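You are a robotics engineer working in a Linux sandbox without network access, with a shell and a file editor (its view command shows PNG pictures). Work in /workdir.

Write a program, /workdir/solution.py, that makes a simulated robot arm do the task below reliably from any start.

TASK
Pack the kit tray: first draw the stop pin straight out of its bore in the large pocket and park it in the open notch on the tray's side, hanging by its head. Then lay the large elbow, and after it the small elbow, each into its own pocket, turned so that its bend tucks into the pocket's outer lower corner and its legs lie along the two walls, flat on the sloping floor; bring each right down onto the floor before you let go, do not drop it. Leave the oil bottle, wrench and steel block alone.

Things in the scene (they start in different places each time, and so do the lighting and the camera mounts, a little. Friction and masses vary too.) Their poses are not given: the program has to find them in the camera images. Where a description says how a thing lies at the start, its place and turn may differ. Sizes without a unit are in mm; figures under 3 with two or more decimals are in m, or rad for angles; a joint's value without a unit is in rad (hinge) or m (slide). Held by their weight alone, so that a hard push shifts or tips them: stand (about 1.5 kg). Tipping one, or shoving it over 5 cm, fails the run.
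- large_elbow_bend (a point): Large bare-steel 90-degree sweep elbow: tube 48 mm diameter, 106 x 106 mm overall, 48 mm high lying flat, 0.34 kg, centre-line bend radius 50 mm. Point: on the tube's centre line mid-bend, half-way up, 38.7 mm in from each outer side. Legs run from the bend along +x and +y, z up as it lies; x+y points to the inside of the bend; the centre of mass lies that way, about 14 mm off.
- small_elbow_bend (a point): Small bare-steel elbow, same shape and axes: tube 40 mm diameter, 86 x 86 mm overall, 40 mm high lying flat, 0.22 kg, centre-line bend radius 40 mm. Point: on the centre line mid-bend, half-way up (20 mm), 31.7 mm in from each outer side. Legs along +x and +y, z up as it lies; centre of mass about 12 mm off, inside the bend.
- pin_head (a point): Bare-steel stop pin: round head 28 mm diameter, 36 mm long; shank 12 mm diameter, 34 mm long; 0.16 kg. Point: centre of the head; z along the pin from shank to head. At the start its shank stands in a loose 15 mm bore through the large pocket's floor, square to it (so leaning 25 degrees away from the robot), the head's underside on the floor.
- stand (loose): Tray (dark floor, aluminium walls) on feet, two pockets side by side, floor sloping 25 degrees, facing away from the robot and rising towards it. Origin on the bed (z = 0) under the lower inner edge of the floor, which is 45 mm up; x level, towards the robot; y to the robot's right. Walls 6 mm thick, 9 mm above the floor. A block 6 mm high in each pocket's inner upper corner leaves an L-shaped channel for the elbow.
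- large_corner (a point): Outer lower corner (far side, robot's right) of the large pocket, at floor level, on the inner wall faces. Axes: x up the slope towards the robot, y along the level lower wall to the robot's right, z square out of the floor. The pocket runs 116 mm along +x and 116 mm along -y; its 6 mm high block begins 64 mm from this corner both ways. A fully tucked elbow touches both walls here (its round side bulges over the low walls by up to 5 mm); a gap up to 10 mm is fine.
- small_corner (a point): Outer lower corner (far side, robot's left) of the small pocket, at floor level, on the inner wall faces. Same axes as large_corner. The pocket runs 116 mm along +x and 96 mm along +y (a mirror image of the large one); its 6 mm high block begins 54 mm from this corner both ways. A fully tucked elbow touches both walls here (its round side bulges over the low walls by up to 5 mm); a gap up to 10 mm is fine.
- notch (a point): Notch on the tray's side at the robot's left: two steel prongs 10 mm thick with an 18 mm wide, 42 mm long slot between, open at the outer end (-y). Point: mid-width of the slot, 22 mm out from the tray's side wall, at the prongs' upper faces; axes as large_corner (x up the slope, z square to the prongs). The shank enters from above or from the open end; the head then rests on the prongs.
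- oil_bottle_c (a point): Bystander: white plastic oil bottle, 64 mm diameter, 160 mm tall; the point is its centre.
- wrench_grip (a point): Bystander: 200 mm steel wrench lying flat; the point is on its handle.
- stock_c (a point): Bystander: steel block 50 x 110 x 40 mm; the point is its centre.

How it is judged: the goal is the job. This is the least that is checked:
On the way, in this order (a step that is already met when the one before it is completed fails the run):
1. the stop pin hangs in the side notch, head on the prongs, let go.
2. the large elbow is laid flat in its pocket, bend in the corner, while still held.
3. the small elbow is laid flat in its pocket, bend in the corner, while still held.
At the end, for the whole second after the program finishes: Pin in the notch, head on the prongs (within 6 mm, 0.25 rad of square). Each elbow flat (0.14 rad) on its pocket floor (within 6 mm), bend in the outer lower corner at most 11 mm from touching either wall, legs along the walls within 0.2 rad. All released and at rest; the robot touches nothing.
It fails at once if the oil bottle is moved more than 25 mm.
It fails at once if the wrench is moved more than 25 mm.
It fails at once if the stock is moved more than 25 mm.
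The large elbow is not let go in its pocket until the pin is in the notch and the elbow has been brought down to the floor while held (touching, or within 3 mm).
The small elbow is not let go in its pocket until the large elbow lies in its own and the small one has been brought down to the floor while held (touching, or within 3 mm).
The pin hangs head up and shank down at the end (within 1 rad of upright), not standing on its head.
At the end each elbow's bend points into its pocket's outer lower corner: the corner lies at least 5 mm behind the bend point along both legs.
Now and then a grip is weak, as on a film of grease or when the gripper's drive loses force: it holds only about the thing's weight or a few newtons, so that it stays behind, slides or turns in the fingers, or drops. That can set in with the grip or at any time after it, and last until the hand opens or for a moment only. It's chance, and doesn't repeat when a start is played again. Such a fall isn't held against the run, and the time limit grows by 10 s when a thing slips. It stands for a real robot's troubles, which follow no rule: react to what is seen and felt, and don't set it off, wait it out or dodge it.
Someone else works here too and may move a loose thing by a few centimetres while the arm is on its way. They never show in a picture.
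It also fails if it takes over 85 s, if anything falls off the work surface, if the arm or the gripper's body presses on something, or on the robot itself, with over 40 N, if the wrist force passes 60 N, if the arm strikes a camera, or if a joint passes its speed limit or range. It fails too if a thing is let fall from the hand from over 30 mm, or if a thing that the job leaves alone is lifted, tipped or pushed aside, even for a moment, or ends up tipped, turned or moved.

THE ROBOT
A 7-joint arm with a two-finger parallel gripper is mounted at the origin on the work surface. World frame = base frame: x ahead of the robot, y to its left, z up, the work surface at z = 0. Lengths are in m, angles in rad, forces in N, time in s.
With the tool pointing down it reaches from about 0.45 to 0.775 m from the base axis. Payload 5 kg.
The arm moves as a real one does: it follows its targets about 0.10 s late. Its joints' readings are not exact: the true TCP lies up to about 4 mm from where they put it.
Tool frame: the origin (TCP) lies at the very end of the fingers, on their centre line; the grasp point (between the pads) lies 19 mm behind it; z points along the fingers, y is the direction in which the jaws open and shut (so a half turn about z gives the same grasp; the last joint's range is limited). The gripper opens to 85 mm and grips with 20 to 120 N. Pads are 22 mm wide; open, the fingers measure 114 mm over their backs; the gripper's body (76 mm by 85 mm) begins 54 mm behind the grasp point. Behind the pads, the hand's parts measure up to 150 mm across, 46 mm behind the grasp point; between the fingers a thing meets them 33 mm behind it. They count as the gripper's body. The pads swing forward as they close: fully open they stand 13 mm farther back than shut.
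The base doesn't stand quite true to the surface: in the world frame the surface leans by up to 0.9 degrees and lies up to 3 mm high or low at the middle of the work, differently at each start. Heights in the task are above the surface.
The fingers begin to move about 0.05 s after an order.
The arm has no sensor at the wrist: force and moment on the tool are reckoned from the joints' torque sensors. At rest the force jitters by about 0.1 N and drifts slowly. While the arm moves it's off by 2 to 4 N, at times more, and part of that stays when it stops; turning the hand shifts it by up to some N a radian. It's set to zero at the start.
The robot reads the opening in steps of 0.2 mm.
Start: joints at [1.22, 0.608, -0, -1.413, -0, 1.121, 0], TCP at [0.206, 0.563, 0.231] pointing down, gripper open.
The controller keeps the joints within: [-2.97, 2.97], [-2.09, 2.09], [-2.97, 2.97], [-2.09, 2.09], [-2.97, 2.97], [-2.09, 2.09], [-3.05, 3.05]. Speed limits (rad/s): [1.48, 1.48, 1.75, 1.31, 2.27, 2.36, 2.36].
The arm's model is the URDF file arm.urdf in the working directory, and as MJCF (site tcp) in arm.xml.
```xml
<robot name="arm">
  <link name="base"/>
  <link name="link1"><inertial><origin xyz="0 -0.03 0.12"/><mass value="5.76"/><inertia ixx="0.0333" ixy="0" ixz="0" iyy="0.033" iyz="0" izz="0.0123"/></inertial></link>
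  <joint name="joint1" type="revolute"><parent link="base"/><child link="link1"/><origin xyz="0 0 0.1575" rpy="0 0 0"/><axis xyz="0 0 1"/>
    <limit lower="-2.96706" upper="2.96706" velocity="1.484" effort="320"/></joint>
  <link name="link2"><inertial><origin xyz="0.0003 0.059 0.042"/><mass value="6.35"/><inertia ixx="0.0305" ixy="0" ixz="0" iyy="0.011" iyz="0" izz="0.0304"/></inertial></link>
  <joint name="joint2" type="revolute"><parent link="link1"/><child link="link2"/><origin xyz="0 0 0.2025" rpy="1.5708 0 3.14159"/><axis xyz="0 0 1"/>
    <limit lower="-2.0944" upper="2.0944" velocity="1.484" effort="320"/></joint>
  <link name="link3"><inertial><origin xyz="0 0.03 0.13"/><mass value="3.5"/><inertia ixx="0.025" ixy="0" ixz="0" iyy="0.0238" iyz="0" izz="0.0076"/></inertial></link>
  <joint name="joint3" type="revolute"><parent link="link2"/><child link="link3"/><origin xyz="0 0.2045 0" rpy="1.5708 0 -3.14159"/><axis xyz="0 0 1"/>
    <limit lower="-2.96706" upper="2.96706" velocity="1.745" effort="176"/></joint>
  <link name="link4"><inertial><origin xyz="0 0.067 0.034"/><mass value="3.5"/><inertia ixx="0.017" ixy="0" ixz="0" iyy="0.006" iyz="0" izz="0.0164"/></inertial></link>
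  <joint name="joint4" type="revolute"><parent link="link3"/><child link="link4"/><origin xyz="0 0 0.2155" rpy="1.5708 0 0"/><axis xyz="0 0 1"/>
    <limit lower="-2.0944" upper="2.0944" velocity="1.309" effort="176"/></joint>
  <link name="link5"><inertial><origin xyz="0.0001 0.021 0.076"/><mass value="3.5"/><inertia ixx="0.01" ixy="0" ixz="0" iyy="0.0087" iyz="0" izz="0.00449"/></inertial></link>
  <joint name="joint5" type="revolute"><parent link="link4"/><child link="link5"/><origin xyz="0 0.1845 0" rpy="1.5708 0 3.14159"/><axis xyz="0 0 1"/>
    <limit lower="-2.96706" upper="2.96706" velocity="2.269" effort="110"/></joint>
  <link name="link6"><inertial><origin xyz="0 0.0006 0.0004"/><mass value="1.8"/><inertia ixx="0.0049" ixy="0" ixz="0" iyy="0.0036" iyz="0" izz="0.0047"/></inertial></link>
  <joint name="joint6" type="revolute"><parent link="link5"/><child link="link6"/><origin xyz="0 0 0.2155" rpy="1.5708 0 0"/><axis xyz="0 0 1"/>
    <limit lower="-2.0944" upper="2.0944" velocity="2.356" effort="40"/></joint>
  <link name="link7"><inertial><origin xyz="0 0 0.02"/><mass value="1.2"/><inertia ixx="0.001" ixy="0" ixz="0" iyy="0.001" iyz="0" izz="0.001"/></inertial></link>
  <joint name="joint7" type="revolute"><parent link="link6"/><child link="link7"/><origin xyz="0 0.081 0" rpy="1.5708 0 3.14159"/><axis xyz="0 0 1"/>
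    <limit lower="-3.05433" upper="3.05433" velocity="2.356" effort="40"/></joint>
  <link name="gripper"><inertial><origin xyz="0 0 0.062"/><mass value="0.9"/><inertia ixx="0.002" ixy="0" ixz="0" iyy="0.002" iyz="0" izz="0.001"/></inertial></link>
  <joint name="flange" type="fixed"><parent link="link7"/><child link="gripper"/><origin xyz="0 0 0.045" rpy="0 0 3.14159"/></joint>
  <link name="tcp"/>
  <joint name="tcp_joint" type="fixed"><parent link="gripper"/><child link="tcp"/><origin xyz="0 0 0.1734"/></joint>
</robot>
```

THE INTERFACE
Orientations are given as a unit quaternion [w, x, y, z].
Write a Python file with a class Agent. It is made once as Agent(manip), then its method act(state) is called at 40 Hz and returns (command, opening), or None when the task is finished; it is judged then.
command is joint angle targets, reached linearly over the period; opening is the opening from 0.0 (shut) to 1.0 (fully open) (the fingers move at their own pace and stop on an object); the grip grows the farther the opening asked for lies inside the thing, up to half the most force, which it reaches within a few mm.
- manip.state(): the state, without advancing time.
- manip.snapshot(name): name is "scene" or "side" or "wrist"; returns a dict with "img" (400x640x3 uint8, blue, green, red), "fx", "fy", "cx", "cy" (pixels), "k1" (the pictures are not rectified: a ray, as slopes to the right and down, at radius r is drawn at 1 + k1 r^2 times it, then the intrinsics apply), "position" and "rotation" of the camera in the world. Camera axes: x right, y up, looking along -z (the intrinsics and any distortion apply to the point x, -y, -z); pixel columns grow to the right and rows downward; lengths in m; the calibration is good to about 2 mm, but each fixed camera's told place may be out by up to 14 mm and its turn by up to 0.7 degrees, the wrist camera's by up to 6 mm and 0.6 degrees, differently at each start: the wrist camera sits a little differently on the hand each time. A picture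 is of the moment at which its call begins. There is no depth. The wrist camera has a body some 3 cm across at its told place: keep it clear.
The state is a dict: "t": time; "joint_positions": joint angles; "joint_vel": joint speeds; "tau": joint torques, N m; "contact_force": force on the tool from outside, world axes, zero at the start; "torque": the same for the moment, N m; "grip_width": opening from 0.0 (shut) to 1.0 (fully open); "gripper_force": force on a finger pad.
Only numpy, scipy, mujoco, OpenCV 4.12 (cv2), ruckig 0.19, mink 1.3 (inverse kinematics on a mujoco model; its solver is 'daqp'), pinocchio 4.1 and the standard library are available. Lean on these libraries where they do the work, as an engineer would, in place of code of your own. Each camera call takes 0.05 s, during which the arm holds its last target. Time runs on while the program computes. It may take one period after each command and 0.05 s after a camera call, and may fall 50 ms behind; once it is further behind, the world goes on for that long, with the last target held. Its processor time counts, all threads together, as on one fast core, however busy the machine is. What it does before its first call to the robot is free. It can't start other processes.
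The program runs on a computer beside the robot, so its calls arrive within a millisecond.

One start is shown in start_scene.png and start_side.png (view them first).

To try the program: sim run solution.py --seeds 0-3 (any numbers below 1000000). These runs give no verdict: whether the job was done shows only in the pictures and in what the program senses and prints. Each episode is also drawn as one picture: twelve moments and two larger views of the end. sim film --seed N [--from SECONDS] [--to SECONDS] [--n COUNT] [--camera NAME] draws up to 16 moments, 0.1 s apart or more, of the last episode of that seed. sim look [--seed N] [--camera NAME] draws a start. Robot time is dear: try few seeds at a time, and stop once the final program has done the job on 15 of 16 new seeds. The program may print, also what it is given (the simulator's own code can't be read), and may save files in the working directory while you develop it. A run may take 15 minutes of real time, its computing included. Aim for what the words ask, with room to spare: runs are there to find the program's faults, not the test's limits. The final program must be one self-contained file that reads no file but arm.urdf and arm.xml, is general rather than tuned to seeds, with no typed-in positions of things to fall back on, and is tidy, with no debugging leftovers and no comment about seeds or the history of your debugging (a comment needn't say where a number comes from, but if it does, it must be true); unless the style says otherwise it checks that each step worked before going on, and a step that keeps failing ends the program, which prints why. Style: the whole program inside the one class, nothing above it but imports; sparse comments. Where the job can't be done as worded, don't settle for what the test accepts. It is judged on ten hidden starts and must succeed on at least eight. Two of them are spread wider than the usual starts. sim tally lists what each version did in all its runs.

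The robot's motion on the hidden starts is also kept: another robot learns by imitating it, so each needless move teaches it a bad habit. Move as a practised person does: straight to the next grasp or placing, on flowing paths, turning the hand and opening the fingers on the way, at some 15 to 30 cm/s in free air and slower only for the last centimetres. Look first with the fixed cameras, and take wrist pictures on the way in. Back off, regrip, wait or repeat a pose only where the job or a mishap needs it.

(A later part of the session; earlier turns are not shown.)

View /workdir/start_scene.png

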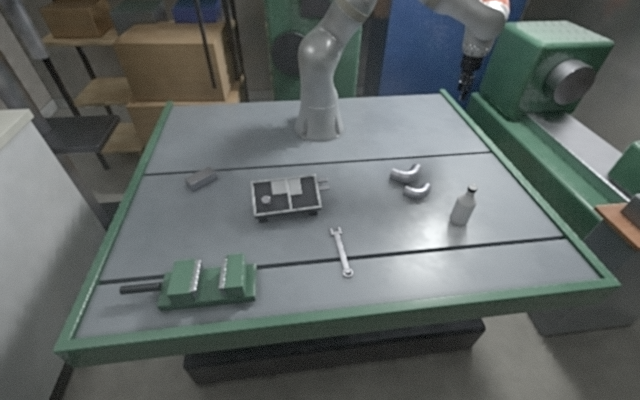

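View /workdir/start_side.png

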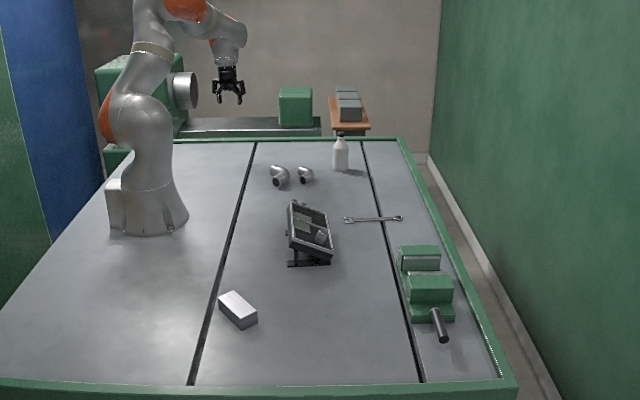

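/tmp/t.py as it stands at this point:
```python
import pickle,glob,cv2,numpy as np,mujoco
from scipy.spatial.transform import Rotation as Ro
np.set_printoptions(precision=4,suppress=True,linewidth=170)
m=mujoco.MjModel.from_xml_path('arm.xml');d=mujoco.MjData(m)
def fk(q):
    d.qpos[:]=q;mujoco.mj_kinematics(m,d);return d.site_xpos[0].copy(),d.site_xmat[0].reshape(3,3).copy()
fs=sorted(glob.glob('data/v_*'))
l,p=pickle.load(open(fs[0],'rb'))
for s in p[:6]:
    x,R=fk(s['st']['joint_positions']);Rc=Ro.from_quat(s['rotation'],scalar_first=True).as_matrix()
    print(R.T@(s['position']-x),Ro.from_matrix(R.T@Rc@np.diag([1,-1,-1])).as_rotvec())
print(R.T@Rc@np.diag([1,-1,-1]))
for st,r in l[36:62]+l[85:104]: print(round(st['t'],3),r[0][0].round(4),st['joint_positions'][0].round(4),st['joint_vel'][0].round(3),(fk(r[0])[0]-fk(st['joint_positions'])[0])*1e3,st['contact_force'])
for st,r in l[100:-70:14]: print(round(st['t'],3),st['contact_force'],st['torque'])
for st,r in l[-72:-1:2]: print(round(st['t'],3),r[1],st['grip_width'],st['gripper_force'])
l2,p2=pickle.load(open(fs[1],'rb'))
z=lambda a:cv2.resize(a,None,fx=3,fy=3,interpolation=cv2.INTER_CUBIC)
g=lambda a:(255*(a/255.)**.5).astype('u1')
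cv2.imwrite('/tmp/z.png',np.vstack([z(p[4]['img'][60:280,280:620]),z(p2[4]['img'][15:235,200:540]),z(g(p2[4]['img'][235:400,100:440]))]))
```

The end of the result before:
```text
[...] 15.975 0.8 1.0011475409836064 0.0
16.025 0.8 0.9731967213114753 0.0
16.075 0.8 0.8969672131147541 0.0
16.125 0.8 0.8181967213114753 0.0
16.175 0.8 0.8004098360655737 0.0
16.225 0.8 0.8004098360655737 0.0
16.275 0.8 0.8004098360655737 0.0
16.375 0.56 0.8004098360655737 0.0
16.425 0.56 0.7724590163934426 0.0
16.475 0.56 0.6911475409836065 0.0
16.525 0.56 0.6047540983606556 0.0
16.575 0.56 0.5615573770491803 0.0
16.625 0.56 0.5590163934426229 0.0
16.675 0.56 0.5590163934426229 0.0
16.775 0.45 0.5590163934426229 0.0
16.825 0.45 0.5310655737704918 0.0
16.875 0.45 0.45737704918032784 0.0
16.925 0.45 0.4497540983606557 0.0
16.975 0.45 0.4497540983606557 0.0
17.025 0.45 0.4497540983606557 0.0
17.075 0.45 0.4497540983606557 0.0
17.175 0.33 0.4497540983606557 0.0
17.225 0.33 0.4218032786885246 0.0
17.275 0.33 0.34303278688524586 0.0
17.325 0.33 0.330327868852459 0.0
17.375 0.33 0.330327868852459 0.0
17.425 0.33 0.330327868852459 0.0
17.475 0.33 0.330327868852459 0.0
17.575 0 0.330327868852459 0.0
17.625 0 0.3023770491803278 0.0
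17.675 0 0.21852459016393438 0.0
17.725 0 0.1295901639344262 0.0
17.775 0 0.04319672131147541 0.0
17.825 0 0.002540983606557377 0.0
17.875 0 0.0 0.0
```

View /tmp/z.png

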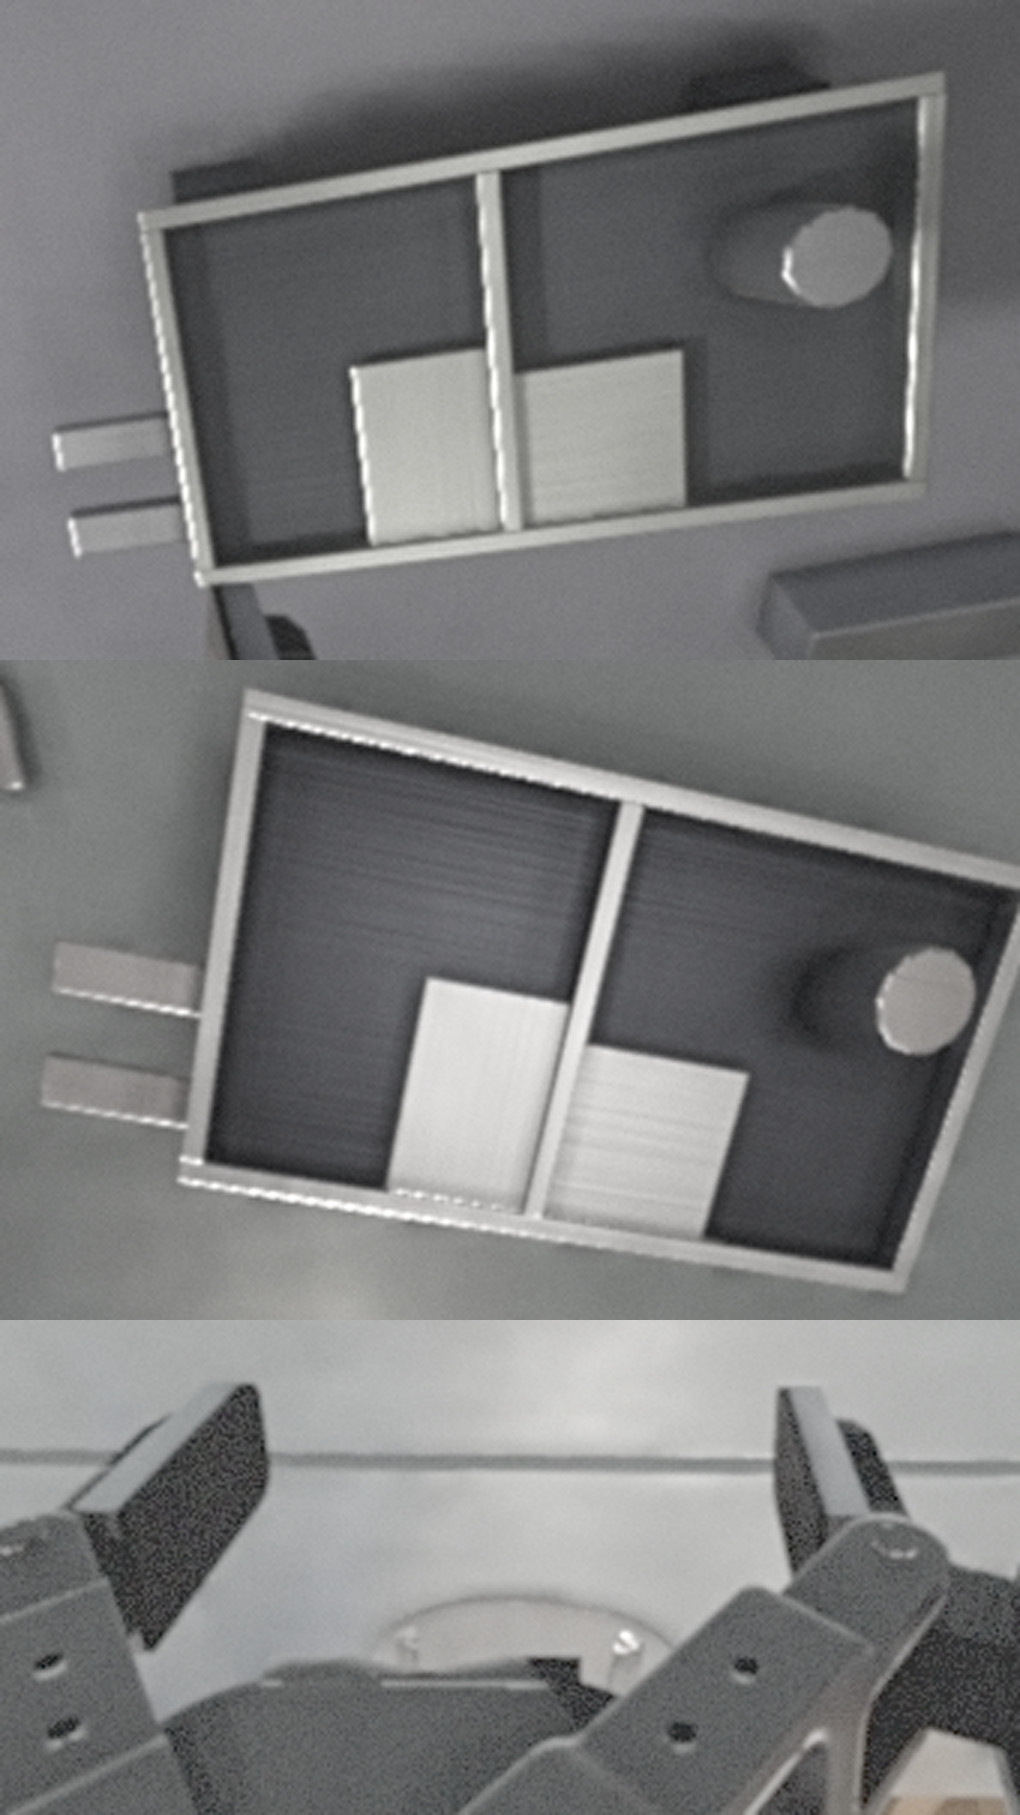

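```bash
cd /workdir; cat > dev/per.py <<'E'
from types import SimpleNamespace as NS
import cv2, numpy as np, mujoco, pickle, glob, time
from scipy.spatial.transform import Rotation
np.set_printoptions(precision=4,suppress=True,linewidth=170)
cv2.setNumThreads(1)
_m=mujoco.MjModel.from_xml_path('/workdir/arm.xml');_d=mujoco.MjData(_m)
def fk(q):
    _d.qpos[:]=q;mujoco.mj_kinematics(_m,_d);T=np.eye(4);T[:3,3]=_d.site_xpos[0];T[:3,:3]=_d.site_xmat[0].reshape(3,3);return T
def pose(p=(0,0,0),rv=(0,0,0)):
    T=np.eye(4);T[:3,:3]=Rotation.from_rotvec(rv).as_matrix();T[:3,3]=p;return T
def carry(T,P): return P@np.swapaxes(T[...,:3,:3],-1,-2)+T[...,None,:3,3]
def unit(v): return v/(np.linalg.norm(v,axis=-1,keepdims=True)+1e-12)
def make_view(s,T=None):
    cam=pose(s['position']);cam[:3,:3]=Rotation.from_quat(s['rotation'],scalar_first=True).as_matrix()*[1,-1,-1]
    b,g,r=cv2.split(cv2.GaussianBlur(s['img'].astype(np.float32),(0,0),.7)+20)
    L=np.log((b+2*g+r)/4)
    ch=[cv2.GaussianBlur(3*np.log(x),(0,0),.9) for x in (r/g,b/g)]
    return NS(cam=cam,f=np.array([s['fx'],s['fy']]),c=np.array([s['cx'],s['cy']]),k1=s['k1'],img=cv2.merge([L,*ch]),raw=s['img'],fields={},mask=np.ones(L.shape,np.uint8))
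def project(v,P):
    Q=(P-v.cam[:3,3])@v.cam[:3,:3];xy=np.clip(Q[...,:2]/np.maximum(Q[...,2:],1e-3),-1.4,1.4)
    return xy*(1+v.k1*(xy**2).sum(-1,keepdims=True))*v.f+v.c
def line_shape(segs,step):
    P=[];D=[]
    for a,b in np.array(segs,float)*1e-3:
        n=max(2,int(np.linalg.norm(b-a)/step));u=(np.arange(n)+.5)/n
        P.append(a+u[:,None]*(b-a));D.append(np.tile(unit(b-a),(n,1)))
    return NS(P=np.vstack(P),D=np.vstack(D),signed=True)
def tray_shape(step=.008,nx=87,nz=0,pw=14):
    loops=[(9,[(0,109),(0,-7),(62,-7)]),(9,[(116,45),(116,109),(0,109)]),(9,[(52,-13),(0,-13),(0,-109),(116,-109),(116,-57)]),
      (6,[(64,-5),(64,45),(114,45)]),(6,[(114,-55),(54,-55),(54,-15)]),
      (9,[(-6,-115),(-6,115),(122,115),(122,-115),(-6,-115)])]
    return line_shape([((*a,z),(*b,z)) for z,l in loops for a,b in zip(l,l[1:])],step)
def outline(shape,T,v):
    """points, pixel, normals, visibility; T (K,4,4)"""
    if shape.signed: P,D,seen=shape.P,shape.D,True
    else: P,D,seen=tube_outline(shape,np.einsum('ki,kij->kj',v.cam[:3,3]-T[:,:3,3],T[:,:3,:3])[:,None])
    W=carry(T,P);uv=project(v,W);t=unit(project(v,carry(T,P+1e-3*D))-uv)
    return W,uv,np.stack([-t[...,1],t[...,0]],-1),np.broadcast_to(seen,uv.shape[:2])
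def tube_shape(C,A,r,caps,n=14):
    a=np.arange(n)*2*np.pi/n;RP=[];RN=[];RA=[];side=[]
    for c,ax,rad,rim in caps:
        ax=np.array(ax,float);u=unit(np.cross(ax,[.3,.5,.8]));N=np.outer(np.cos(a),u)+np.outer(np.sin(a),np.cross(ax,u))
        RP.append(c+rad*N);RN.append(N*rim);RA.append(np.tile(ax,(n,1)));side.append(np.cross(ax,N))
    return NS(C=C,A=A,r=np.broadcast_to(r,len(C))[:,None],RP=np.vstack(RP),RN=np.vstack(RN),RA=np.vstack(RA),RD=np.vstack(side),signed=False)
def tube_outline(s,eye):
    ray=eye-s.C;ray=ray-(ray*s.A).sum(-1,keepdims=True)*s.A
    d=np.linalg.norm(ray,axis=-1,keepdims=True);e=ray/d;k=np.minimum(s.r/d,1)
    mid=s.C+s.r*k*e;off=s.r*np.sqrt(1-k*k)*np.cross(s.A,e)
    P=np.concatenate([mid+off,mid-off,np.broadcast_to(s.RP,(len(eye),*s.RP.shape))],1)
    ray=unit(eye-P);n=2*len(s.C)
    seen=np.ones(P.shape[:2],bool)
    seen[:,n:]=((ray[:,n:]*s.RA).sum(-1)>.1)|((ray[:,n:]*s.RN).sum(-1)>.1)
    rel=s.C-P[:,:,None];along=(rel*s.A).sum(-1)/(ray@s.A.T+1e-9)
    miss=((along[...,None]*ray[:,:,None]-rel)**2).sum(-1)
    seen&=~((along>.003)&(miss<(.95*s.r[:,0])**2)).any(-1)
    return P,np.vstack([s.A,s.A,s.RD]),seen
def elbow_shape(r,bend,size,n=16):
    leg=size-r-bend;arc=np.pi/4*bend
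    s=((np.arange(n)+.5)/n*2-1)*(arc+leg);s=np.r_[-arc-leg,s,arc+leg]
    a=np.clip(s,-arc,arc)/bend;A=np.c_[np.cos(a),np.sin(a),0*a]
    C=np.c_[bend*np.sin(a),bend*(1-np.cos(a)),0*a]+(s-a*bend)[:,None]*A
    caps=[(C[i],sg*A[i],rad,rim) for i,sg in((0,-1),(-1,1)) for rad,rim in((r,1),(.8*r,0))]
    sh=tube_shape(C[1:-1],A[1:-1],r,caps);sh.h=r;return sh
def pin_shape():
    z=np.r_[np.linspace(15,-15,6),np.linspace(-23,-49,5)]*1e-3;Z=np.array([0,0,1.])
    return tube_shape(np.outer(z,Z),np.tile(Z,(11,1)),np.where(z>-.018,.014,.006),[(.018*Z,Z,.014,1),(-.018*Z,-Z,.014,1)],20)
def field(v,signed,blur):
    key=signed,blur
    if key not in v.fields:
        im=v.img[...,0] if signed else v.img
        gx=cv2.Sobel(im,-1,1,0,scale=1/8);gy=cv2.Sobel(im,-1,0,1,scale=1/8)
        if signed: F=cv2.merge([gx,gy]);w=1/(cv2.magnitude(gx,gy)+.05)
        else:
            one=np.ones((1,3));xx,yy,xy=(cv2.transform(a*b,one) for a,b in((gx,gx),(gy,gy),(gx,gy)))
            F=cv2.merge([xx-yy,2*xy]);w=1/(xx+yy+EPS**2)
        w*=v.mask
        v.fields[key]=cv2.GaussianBlur(F*cv2.merge([w,w]),(0,0),blur)
    return v.fields[key]
EPS=.025
def sweep(shape,v,Ts,axes,grid,blur):
    W,uv,n,seen=outline(shape,Ts,v)
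    J=np.stack([(project(v,W+.01*a)-project(v,W-.01*a))/.02 for a in axes]+[uv],-2).astype(np.float32)
    K,N=seen.shape
    G=np.c_[grid,np.ones(len(grid))].astype(np.float32)
    mx,my=(J[...,i].reshape(-1,3)@G.T for i in(0,1))
    F=cv2.remap(field(v,shape.signed,blur),mx,my,cv2.INTER_NEAREST).reshape(K,N,-1,2)
    w=n if shape.signed else np.stack([n[...,0]**2-n[...,1]**2,2*n[...,0]*n[...,1]],-1)
    w=(w*(seen/seen.sum(1,keepdims=True))[...,None]).astype(np.float32)
    return (w[:,None,:,0]@F[...,0]+w[:,None,:,1]@F[...,1])[:,0]
def edges(shape,T,v,reach):
    W,uv,n,seen=(a[0] for a in outline(shape,T[None],v))
    ij=np.round(uv).astype(int);ok=seen&(ij>3).all(1)&(ij<[636,396]).all(1)
    ok[ok]=v.mask[ij[ok,1],ij[ok,0]]>0
    W,uv,n=W[ok],uv[ok],n[ok]
    if len(W)<4: return None
    s=np.arange(-reach-1.5,reach+2,1.);t=n[:,::-1]*[1,-1]
    prof=0
    for k in(-1.5,0,1.5):
        m=(uv[:,None]+k*t[:,None]+s[:,None]*n[:,None]).astype(np.float32)
        prof=prof+cv2.remap(v.img,m,None,cv2.INTER_LINEAR,borderMode=cv2.BORDER_REPLICATE)/3
    g=np.diff(prof,axis=1);g=np.maximum(-g[...,0]*SIGN,0) if shape.signed else np.linalg.norm(g,axis=-1)
    a,b,c=g[:,:-2],g[:,1:-1],g[:,2:];x=np.arange(-reach,reach+1.)
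    q=b/(b+.03)*(b>=a)*(b>c)*np.exp(-.5*(x/(.7*reach))**2)
    i=np.arange(len(W)),q.argmax(1)
    d=x[i[1]]+np.clip(.5*(a[i]-c[i])/(a[i]-2*b[i]+c[i]-1e-9),-.5,.5)
    return W,uv,n,d,(q[i]>0)*b[i]**2/(b[i]**2+.02**2)
SIGN=1
def refine(shape,T,views,sigma,reaches=(6,4,3,2,2)):
    T=T.copy();moved=np.zeros(6);prior=np.diag(1/np.asarray(sigma)**2);info=None
    for reach in reaches:
        rows=[]
        for v in views:
            e=edges(shape,T,v,reach)
            if e is None: continue
            W,uv,n,d,w=e
            Jp=((project(v,W+1e-4*np.eye(3)[:,None])-uv)*n).sum(-1).T/1e-4
            rows.append(np.c_[Jp,np.cross(W-T[:3,3],Jp),d,w])
        if not rows: return T,0,0
        A=np.vstack(rows);J,d,w=A[:,:6],A[:,6],A[:,7];x=np.zeros(6)
        for it in range(4):
            k=w/(1+((d-J@x)/(.3*reach))**2)**2
            x=np.linalg.solve(J.T*k@J+prior,J.T@(k*d)-prior@moved)
        moved+=x;T[:3,3]+=x[:3];T[:3,:3]=Rotation.from_rotvec(x[3:]).as_matrix()@T[:3,:3]
    return T,float(np.mean(w*np.exp(-.5*((d-J@x)/.8)**2))),len(w)
def draw(v,items,z=2):
    im=cv2.resize(v.raw,None,fx=z,fy=z,interpolation=cv2.INTER_CUBIC)
    for sh,T,col in items:
        W,uv,n,seen=outline(sh,T[None],v)
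        for p in uv[seen]: cv2.circle(im,tuple(int(a) for a in np.round(((p+.5)*z-.5)*8)),8,col,-1,cv2.LINE_AA,3)
    return im
def tray_pose(x,y,yaw): return pose((x,y,.045),(0,0,np.pi+yaw))@pose(rv=(0,-np.radians(25),0))
def grid(h,step):
    g=np.arange(-h+step/2,h,step);return np.stack(np.meshgrid(g,g),-1).reshape(-1,2)
def find_tray(v,sh):
    G=grid(.05,.005);best=(-1,)
    R=np.array([tray_pose(0,0,a) for a in np.arange(-.6,.61,.08)])
    for x in np.arange(.5,.85,.1):
        for y in np.arange(-.4,.15,.1):
            Ts=R.copy();Ts[:,:2,3]=x,y
            S=sweep(sh,v,Ts,np.eye(3)[:2],G,.8);k,m=np.unravel_index(S.argmax(),S.shape)
            if S[k,m]>best[0]: T=Ts[k].copy();T[:2,3]+=G[m];best=(S[k,m],T)
    return best
E
cat > /tmp/t.py <<'E'
import sys;sys.path.insert(0,'dev')
from per import *
import per
D=[pickle.load(open(f,'rb')) for f in sorted(glob.glob('data/s_*'))]
sh=tray_shape(.016);ims=[]
sh.D=sh.D
for d in D:
    v=make_view(d['scene']);t=time.time();s,T=find_tray(v,sh);t=time.time()-t
    per.SIGN=-1
    T2,q,n=refine(tray_shape(),T,[v],[.02,.02,.001,.003,.003,.1],(3,2,2))
    print(round(t,2),round(s,2),T2[:3,3],np.arctan2(T2[0,1],-T2[1,1]).round(2),round(q,2))
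    u=project(v,T2[:3,3]).astype(int);ims.append(draw(v,[(sh,T2,(0,0,255))],3)[3*(u[1]-45):3*(u[1]+20),3*(u[0]-50):3*(u[0]+55)])
cv2.imwrite('/tmp/z.png',np.vstack([np.hstack(ims[i*4:i*4+4]) for i in range(6)]))
E
python /tmp/t.py
```

View /tmp/z.png

```text
0.14 0.51 [ 0.6262 -0.2172  0.045 ] 0.21 0.56
0.1 0.28 [ 0.5839 -0.2514  0.0451] -0.21 0.51
0.1 0.47 [ 0.6647 -0.1596  0.0451] -0.16 0.54
0.1 0.45 [ 0.6019 -0.2586  0.0449] 0.05 0.53
0.1 0.47 [ 0.5373 -0.2172  0.045 ] -0.02 0.45
0.1 0.42 [ 0.5908 -0.2628  0.0451] -0.21 0.49
0.11 0.36 [ 0.625  -0.2278  0.0451] -0.11 0.41
0.1 0.43 [ 0.5804 -0.1914  0.0452] -0.04 0.51
0.09 0.38 [ 0.5948 -0.1051  0.0449] 0.15 0.49
0.08 0.42 [ 0.5189 -0.092   0.045 ] 0.07 0.52
0.1 0.48 [ 0.5385 -0.2884  0.0451] -0.21 0.54
0.09 0.35 [ 0.5664 -0.2849  0.0449] -0.16 0.52
0.09 0.46 [ 0.5214 -0.2438  0.0451] -0.13 0.57
0.09 0.47 [ 0.564  -0.267   0.0449] -0.11 0.53
0.09 0.47 [ 0.5539 -0.1986  0.0451] -0.2 0.59
0.09 0.39 [ 0.5328 -0.1165  0.045 ] 0.18 0.58
0.09 0.38 [ 0.5291 -0.0676  0.0449] -0.06 0.48
0.1 0.39 [ 0.561  -0.1743  0.0449] -0.04 0.48
0.08 0.41 [ 0.5289 -0.1912  0.045 ] -0.18 0.57
0.08 0.42 [ 0.6506 -0.1503  0.0449] -0.19 0.51
0.08 0.4 [ 0.6102 -0.1468  0.0449] 0.0 0.5
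0.08 0.35 [ 0.6049 -0.2118  0.045 ] -0.18 0.47
0.1 0.33 [ 0.4752 -0.2813  0.045 ] 0.06 0.49
0.09 0.41 [ 0.5324 -0.258   0.045 ] -0.18 0.49
```

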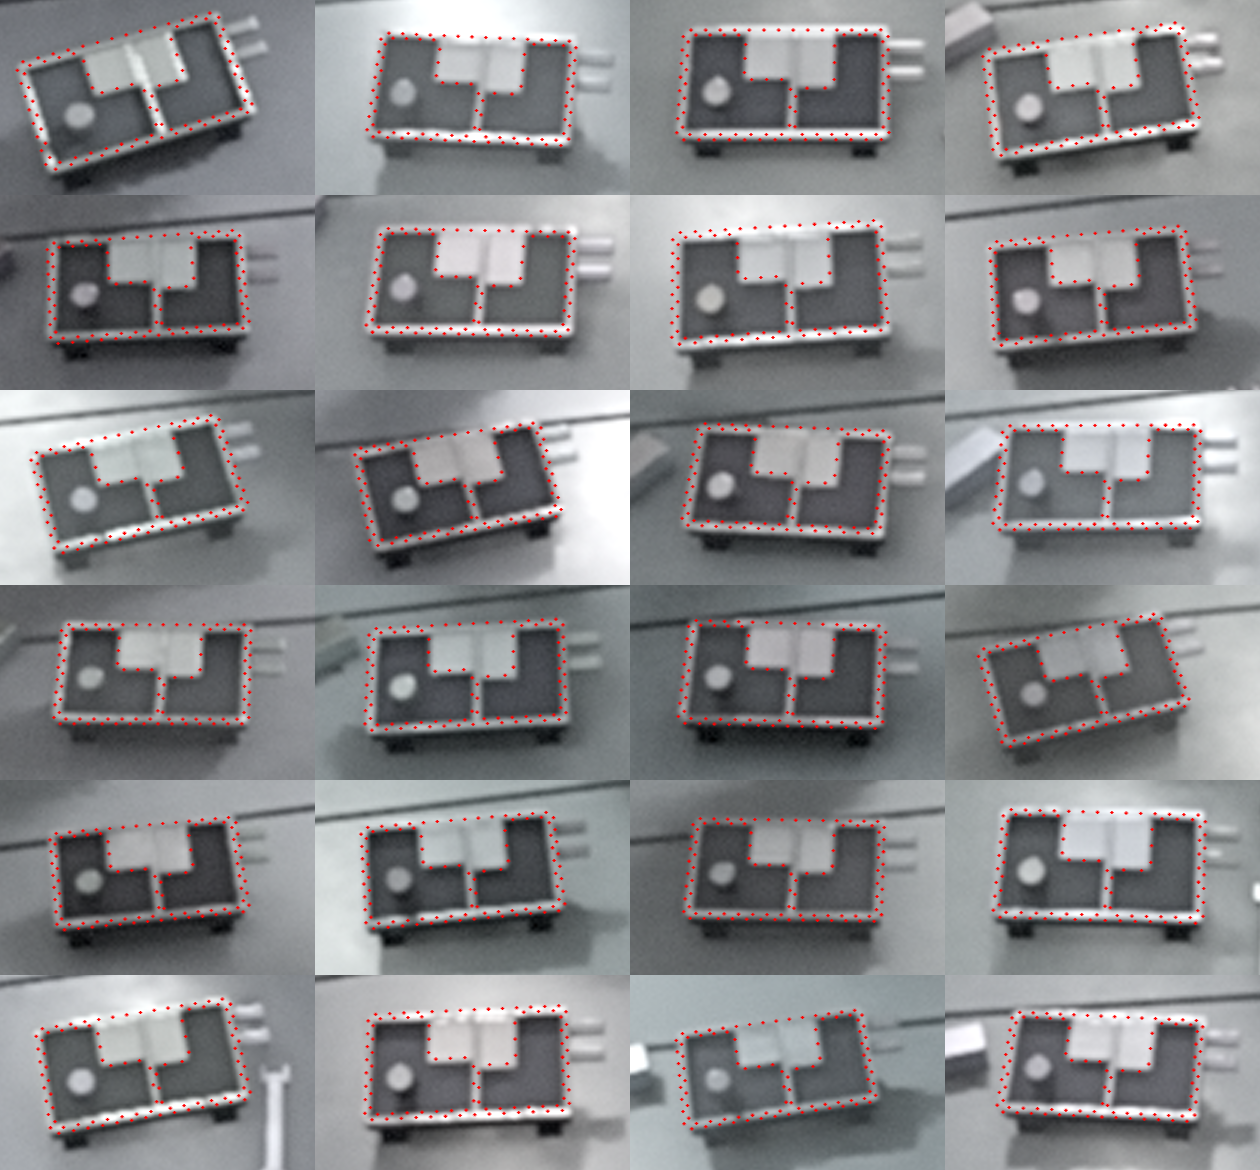

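```bash
cd /workdir; sed -i 's/^SIGN=1/SIGN=-1/' dev/per.py; cat >> dev/per.py <<'E'
def pad_shape(w=42.5,tip=-13,th=7.5):
    L=[((11,-w-th,tip-30),(11,-w-th,tip-14)),((11,-w-th+1,tip),(11,-w-1,tip)),((10,-w,tip),(-10,-w,tip)),((-11,-w,tip-2),(-11,-w,tip-34)),
       ((-11,w,tip-20),(-11,w,tip-2)),((-10,w,tip),(10,w,tip)),((11,w+1,tip),(11,w+th-1,tip))]
    return line_shape([(b,a) for a,b in L],.0015)
E
cat > /tmp/t.py <<'E'
import sys;sys.path.insert(0,'dev')
from per import *
D=[pickle.load(open(f,'rb')) for f in sorted(glob.glob('data/s_*'))]
sh=pad_shape();ims=[];X=[]
for d in D:
    v=make_view(d['wrist']);H=fk(d['st']['joint_positions'])
    v.cam=np.linalg.inv(H)@v.cam
    best=(-1,)
    Ts=np.array([pose((0,0,z)) for z in np.arange(-8,9,2)*1e-3]);G=grid(.009,.001)
    S=sweep(sh,v,Ts,np.eye(3)[:2],G,1);k,m=np.unravel_index(S.argmax(),S.shape);T=Ts[k];T[:2,3]+=G[m]
    T,q,n=refine(sh,T,[v],[.005]*3+[.004]*3,(3,2,2))
    X.append(np.r_[T[:3,3]*1e3,np.degrees(Rotation.from_matrix(T[:3,:3]).as_rotvec())]);print(X[-1],round(q,2),S.max().round(2))
    v.raw=(255*(v.raw/255)**.5).astype('u1')
    ims.append(draw(v,[(sh,T,(0,0,255))],5)[235*5:365*5,90*5:420*5])
print(np.mean(X,0),np.std(X,0))
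cv2.imwrite('/tmp/z.png',np.vstack(ims[:3]))
E
python /tmp/t.py
```

View /tmp/z.png

```text
[-1.8762 -3.6743 -2.2574  0.0533  0.0268 -0.0126] 0.75 0.57
[-2.5083  2.396  -3.6978  0.132   0.0363 -0.1026] 0.86 0.72
[-3.4431  1.2671 -0.3316 -0.0634  0.0085  0.0848] 0.85 0.65
[ 1.1651  0.7956 -4.1656  0.0541  0.0317 -0.0319] 0.85 0.71
[ 5.3672  1.9357  1.0071 -0.0224  0.0174  0.0367] 0.76 0.71
[ 1.4745  0.5718  3.0833  0.0459  0.0179 -0.0594] 0.84 0.68
[ 0.3601 -1.1036 -2.7456  0.0001  0.0025 -0.0176] 0.83 0.68
[ 0.7302  2.288  -5.9038  0.0851  0.03   -0.0557] 0.81 0.7
[-0.3423 -1.5723 -2.3134 -0.094  -0.0008  0.0971] 0.82 0.67
[ 0.506   2.8213 -2.485   0.001   0.0075  0.0149] 0.85 0.61
[-3.7024  1.8857  1.2878  0.0404  0.0057 -0.0512] 0.74 0.61
[-2.7033 -3.0272  0.826   0.066   0.0367 -0.0531] 0.83 0.69
[ 2.81   -0.0495 -5.2717  0.0336  0.0294  0.0152] 0.75 0.59
[ 0.642   3.5244 -3.79   -0.07    0.0129  0.0815] 0.86 0.7
[ 1.8305 -4.7636 -5.2447 -0.001   0.0058  0.0159] 0.82 0.66
[-1.8633  1.8703 -2.5842  0.0316  0.0218  0.009 ] 0.87 0.67
[-2.2305 -0.5127 -4.2693 -0.0403  0.0015  0.0412] 0.86 0.67
[ 4.5932 -0.6549 -4.602  -0.0658  0.0101  0.0927] 0.73 0.64
[-2.2214  1.4117 -5.7961 -0.0576  0.0259  0.1036] 0.84 0.69
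[-0.6337 -2.704  -0.7451  0.0149  0.0178  0.0212] 0.78 0.58
[ 1.0212  0.8424 -3.7907  0.0624  0.0239 -0.0463] 0.86 0.69
[ 2.4916  0.501  -2.3128 -0.0038  0.0245  0.0223] 0.79 0.65
[-1.3283  1.358   0.0883  0.0511  0.0258 -0.0511] 0.82 0.73
[-0.3246  0.9465 -5.8246 -0.0415 -0.0018  0.0496] 0.82 0.62
[-0.0077  0.2647 -2.5766  0.0088  0.0174  0.0085] [2.3427 2.0995 2.4768 0.0558 0.0117 0.0566]
```

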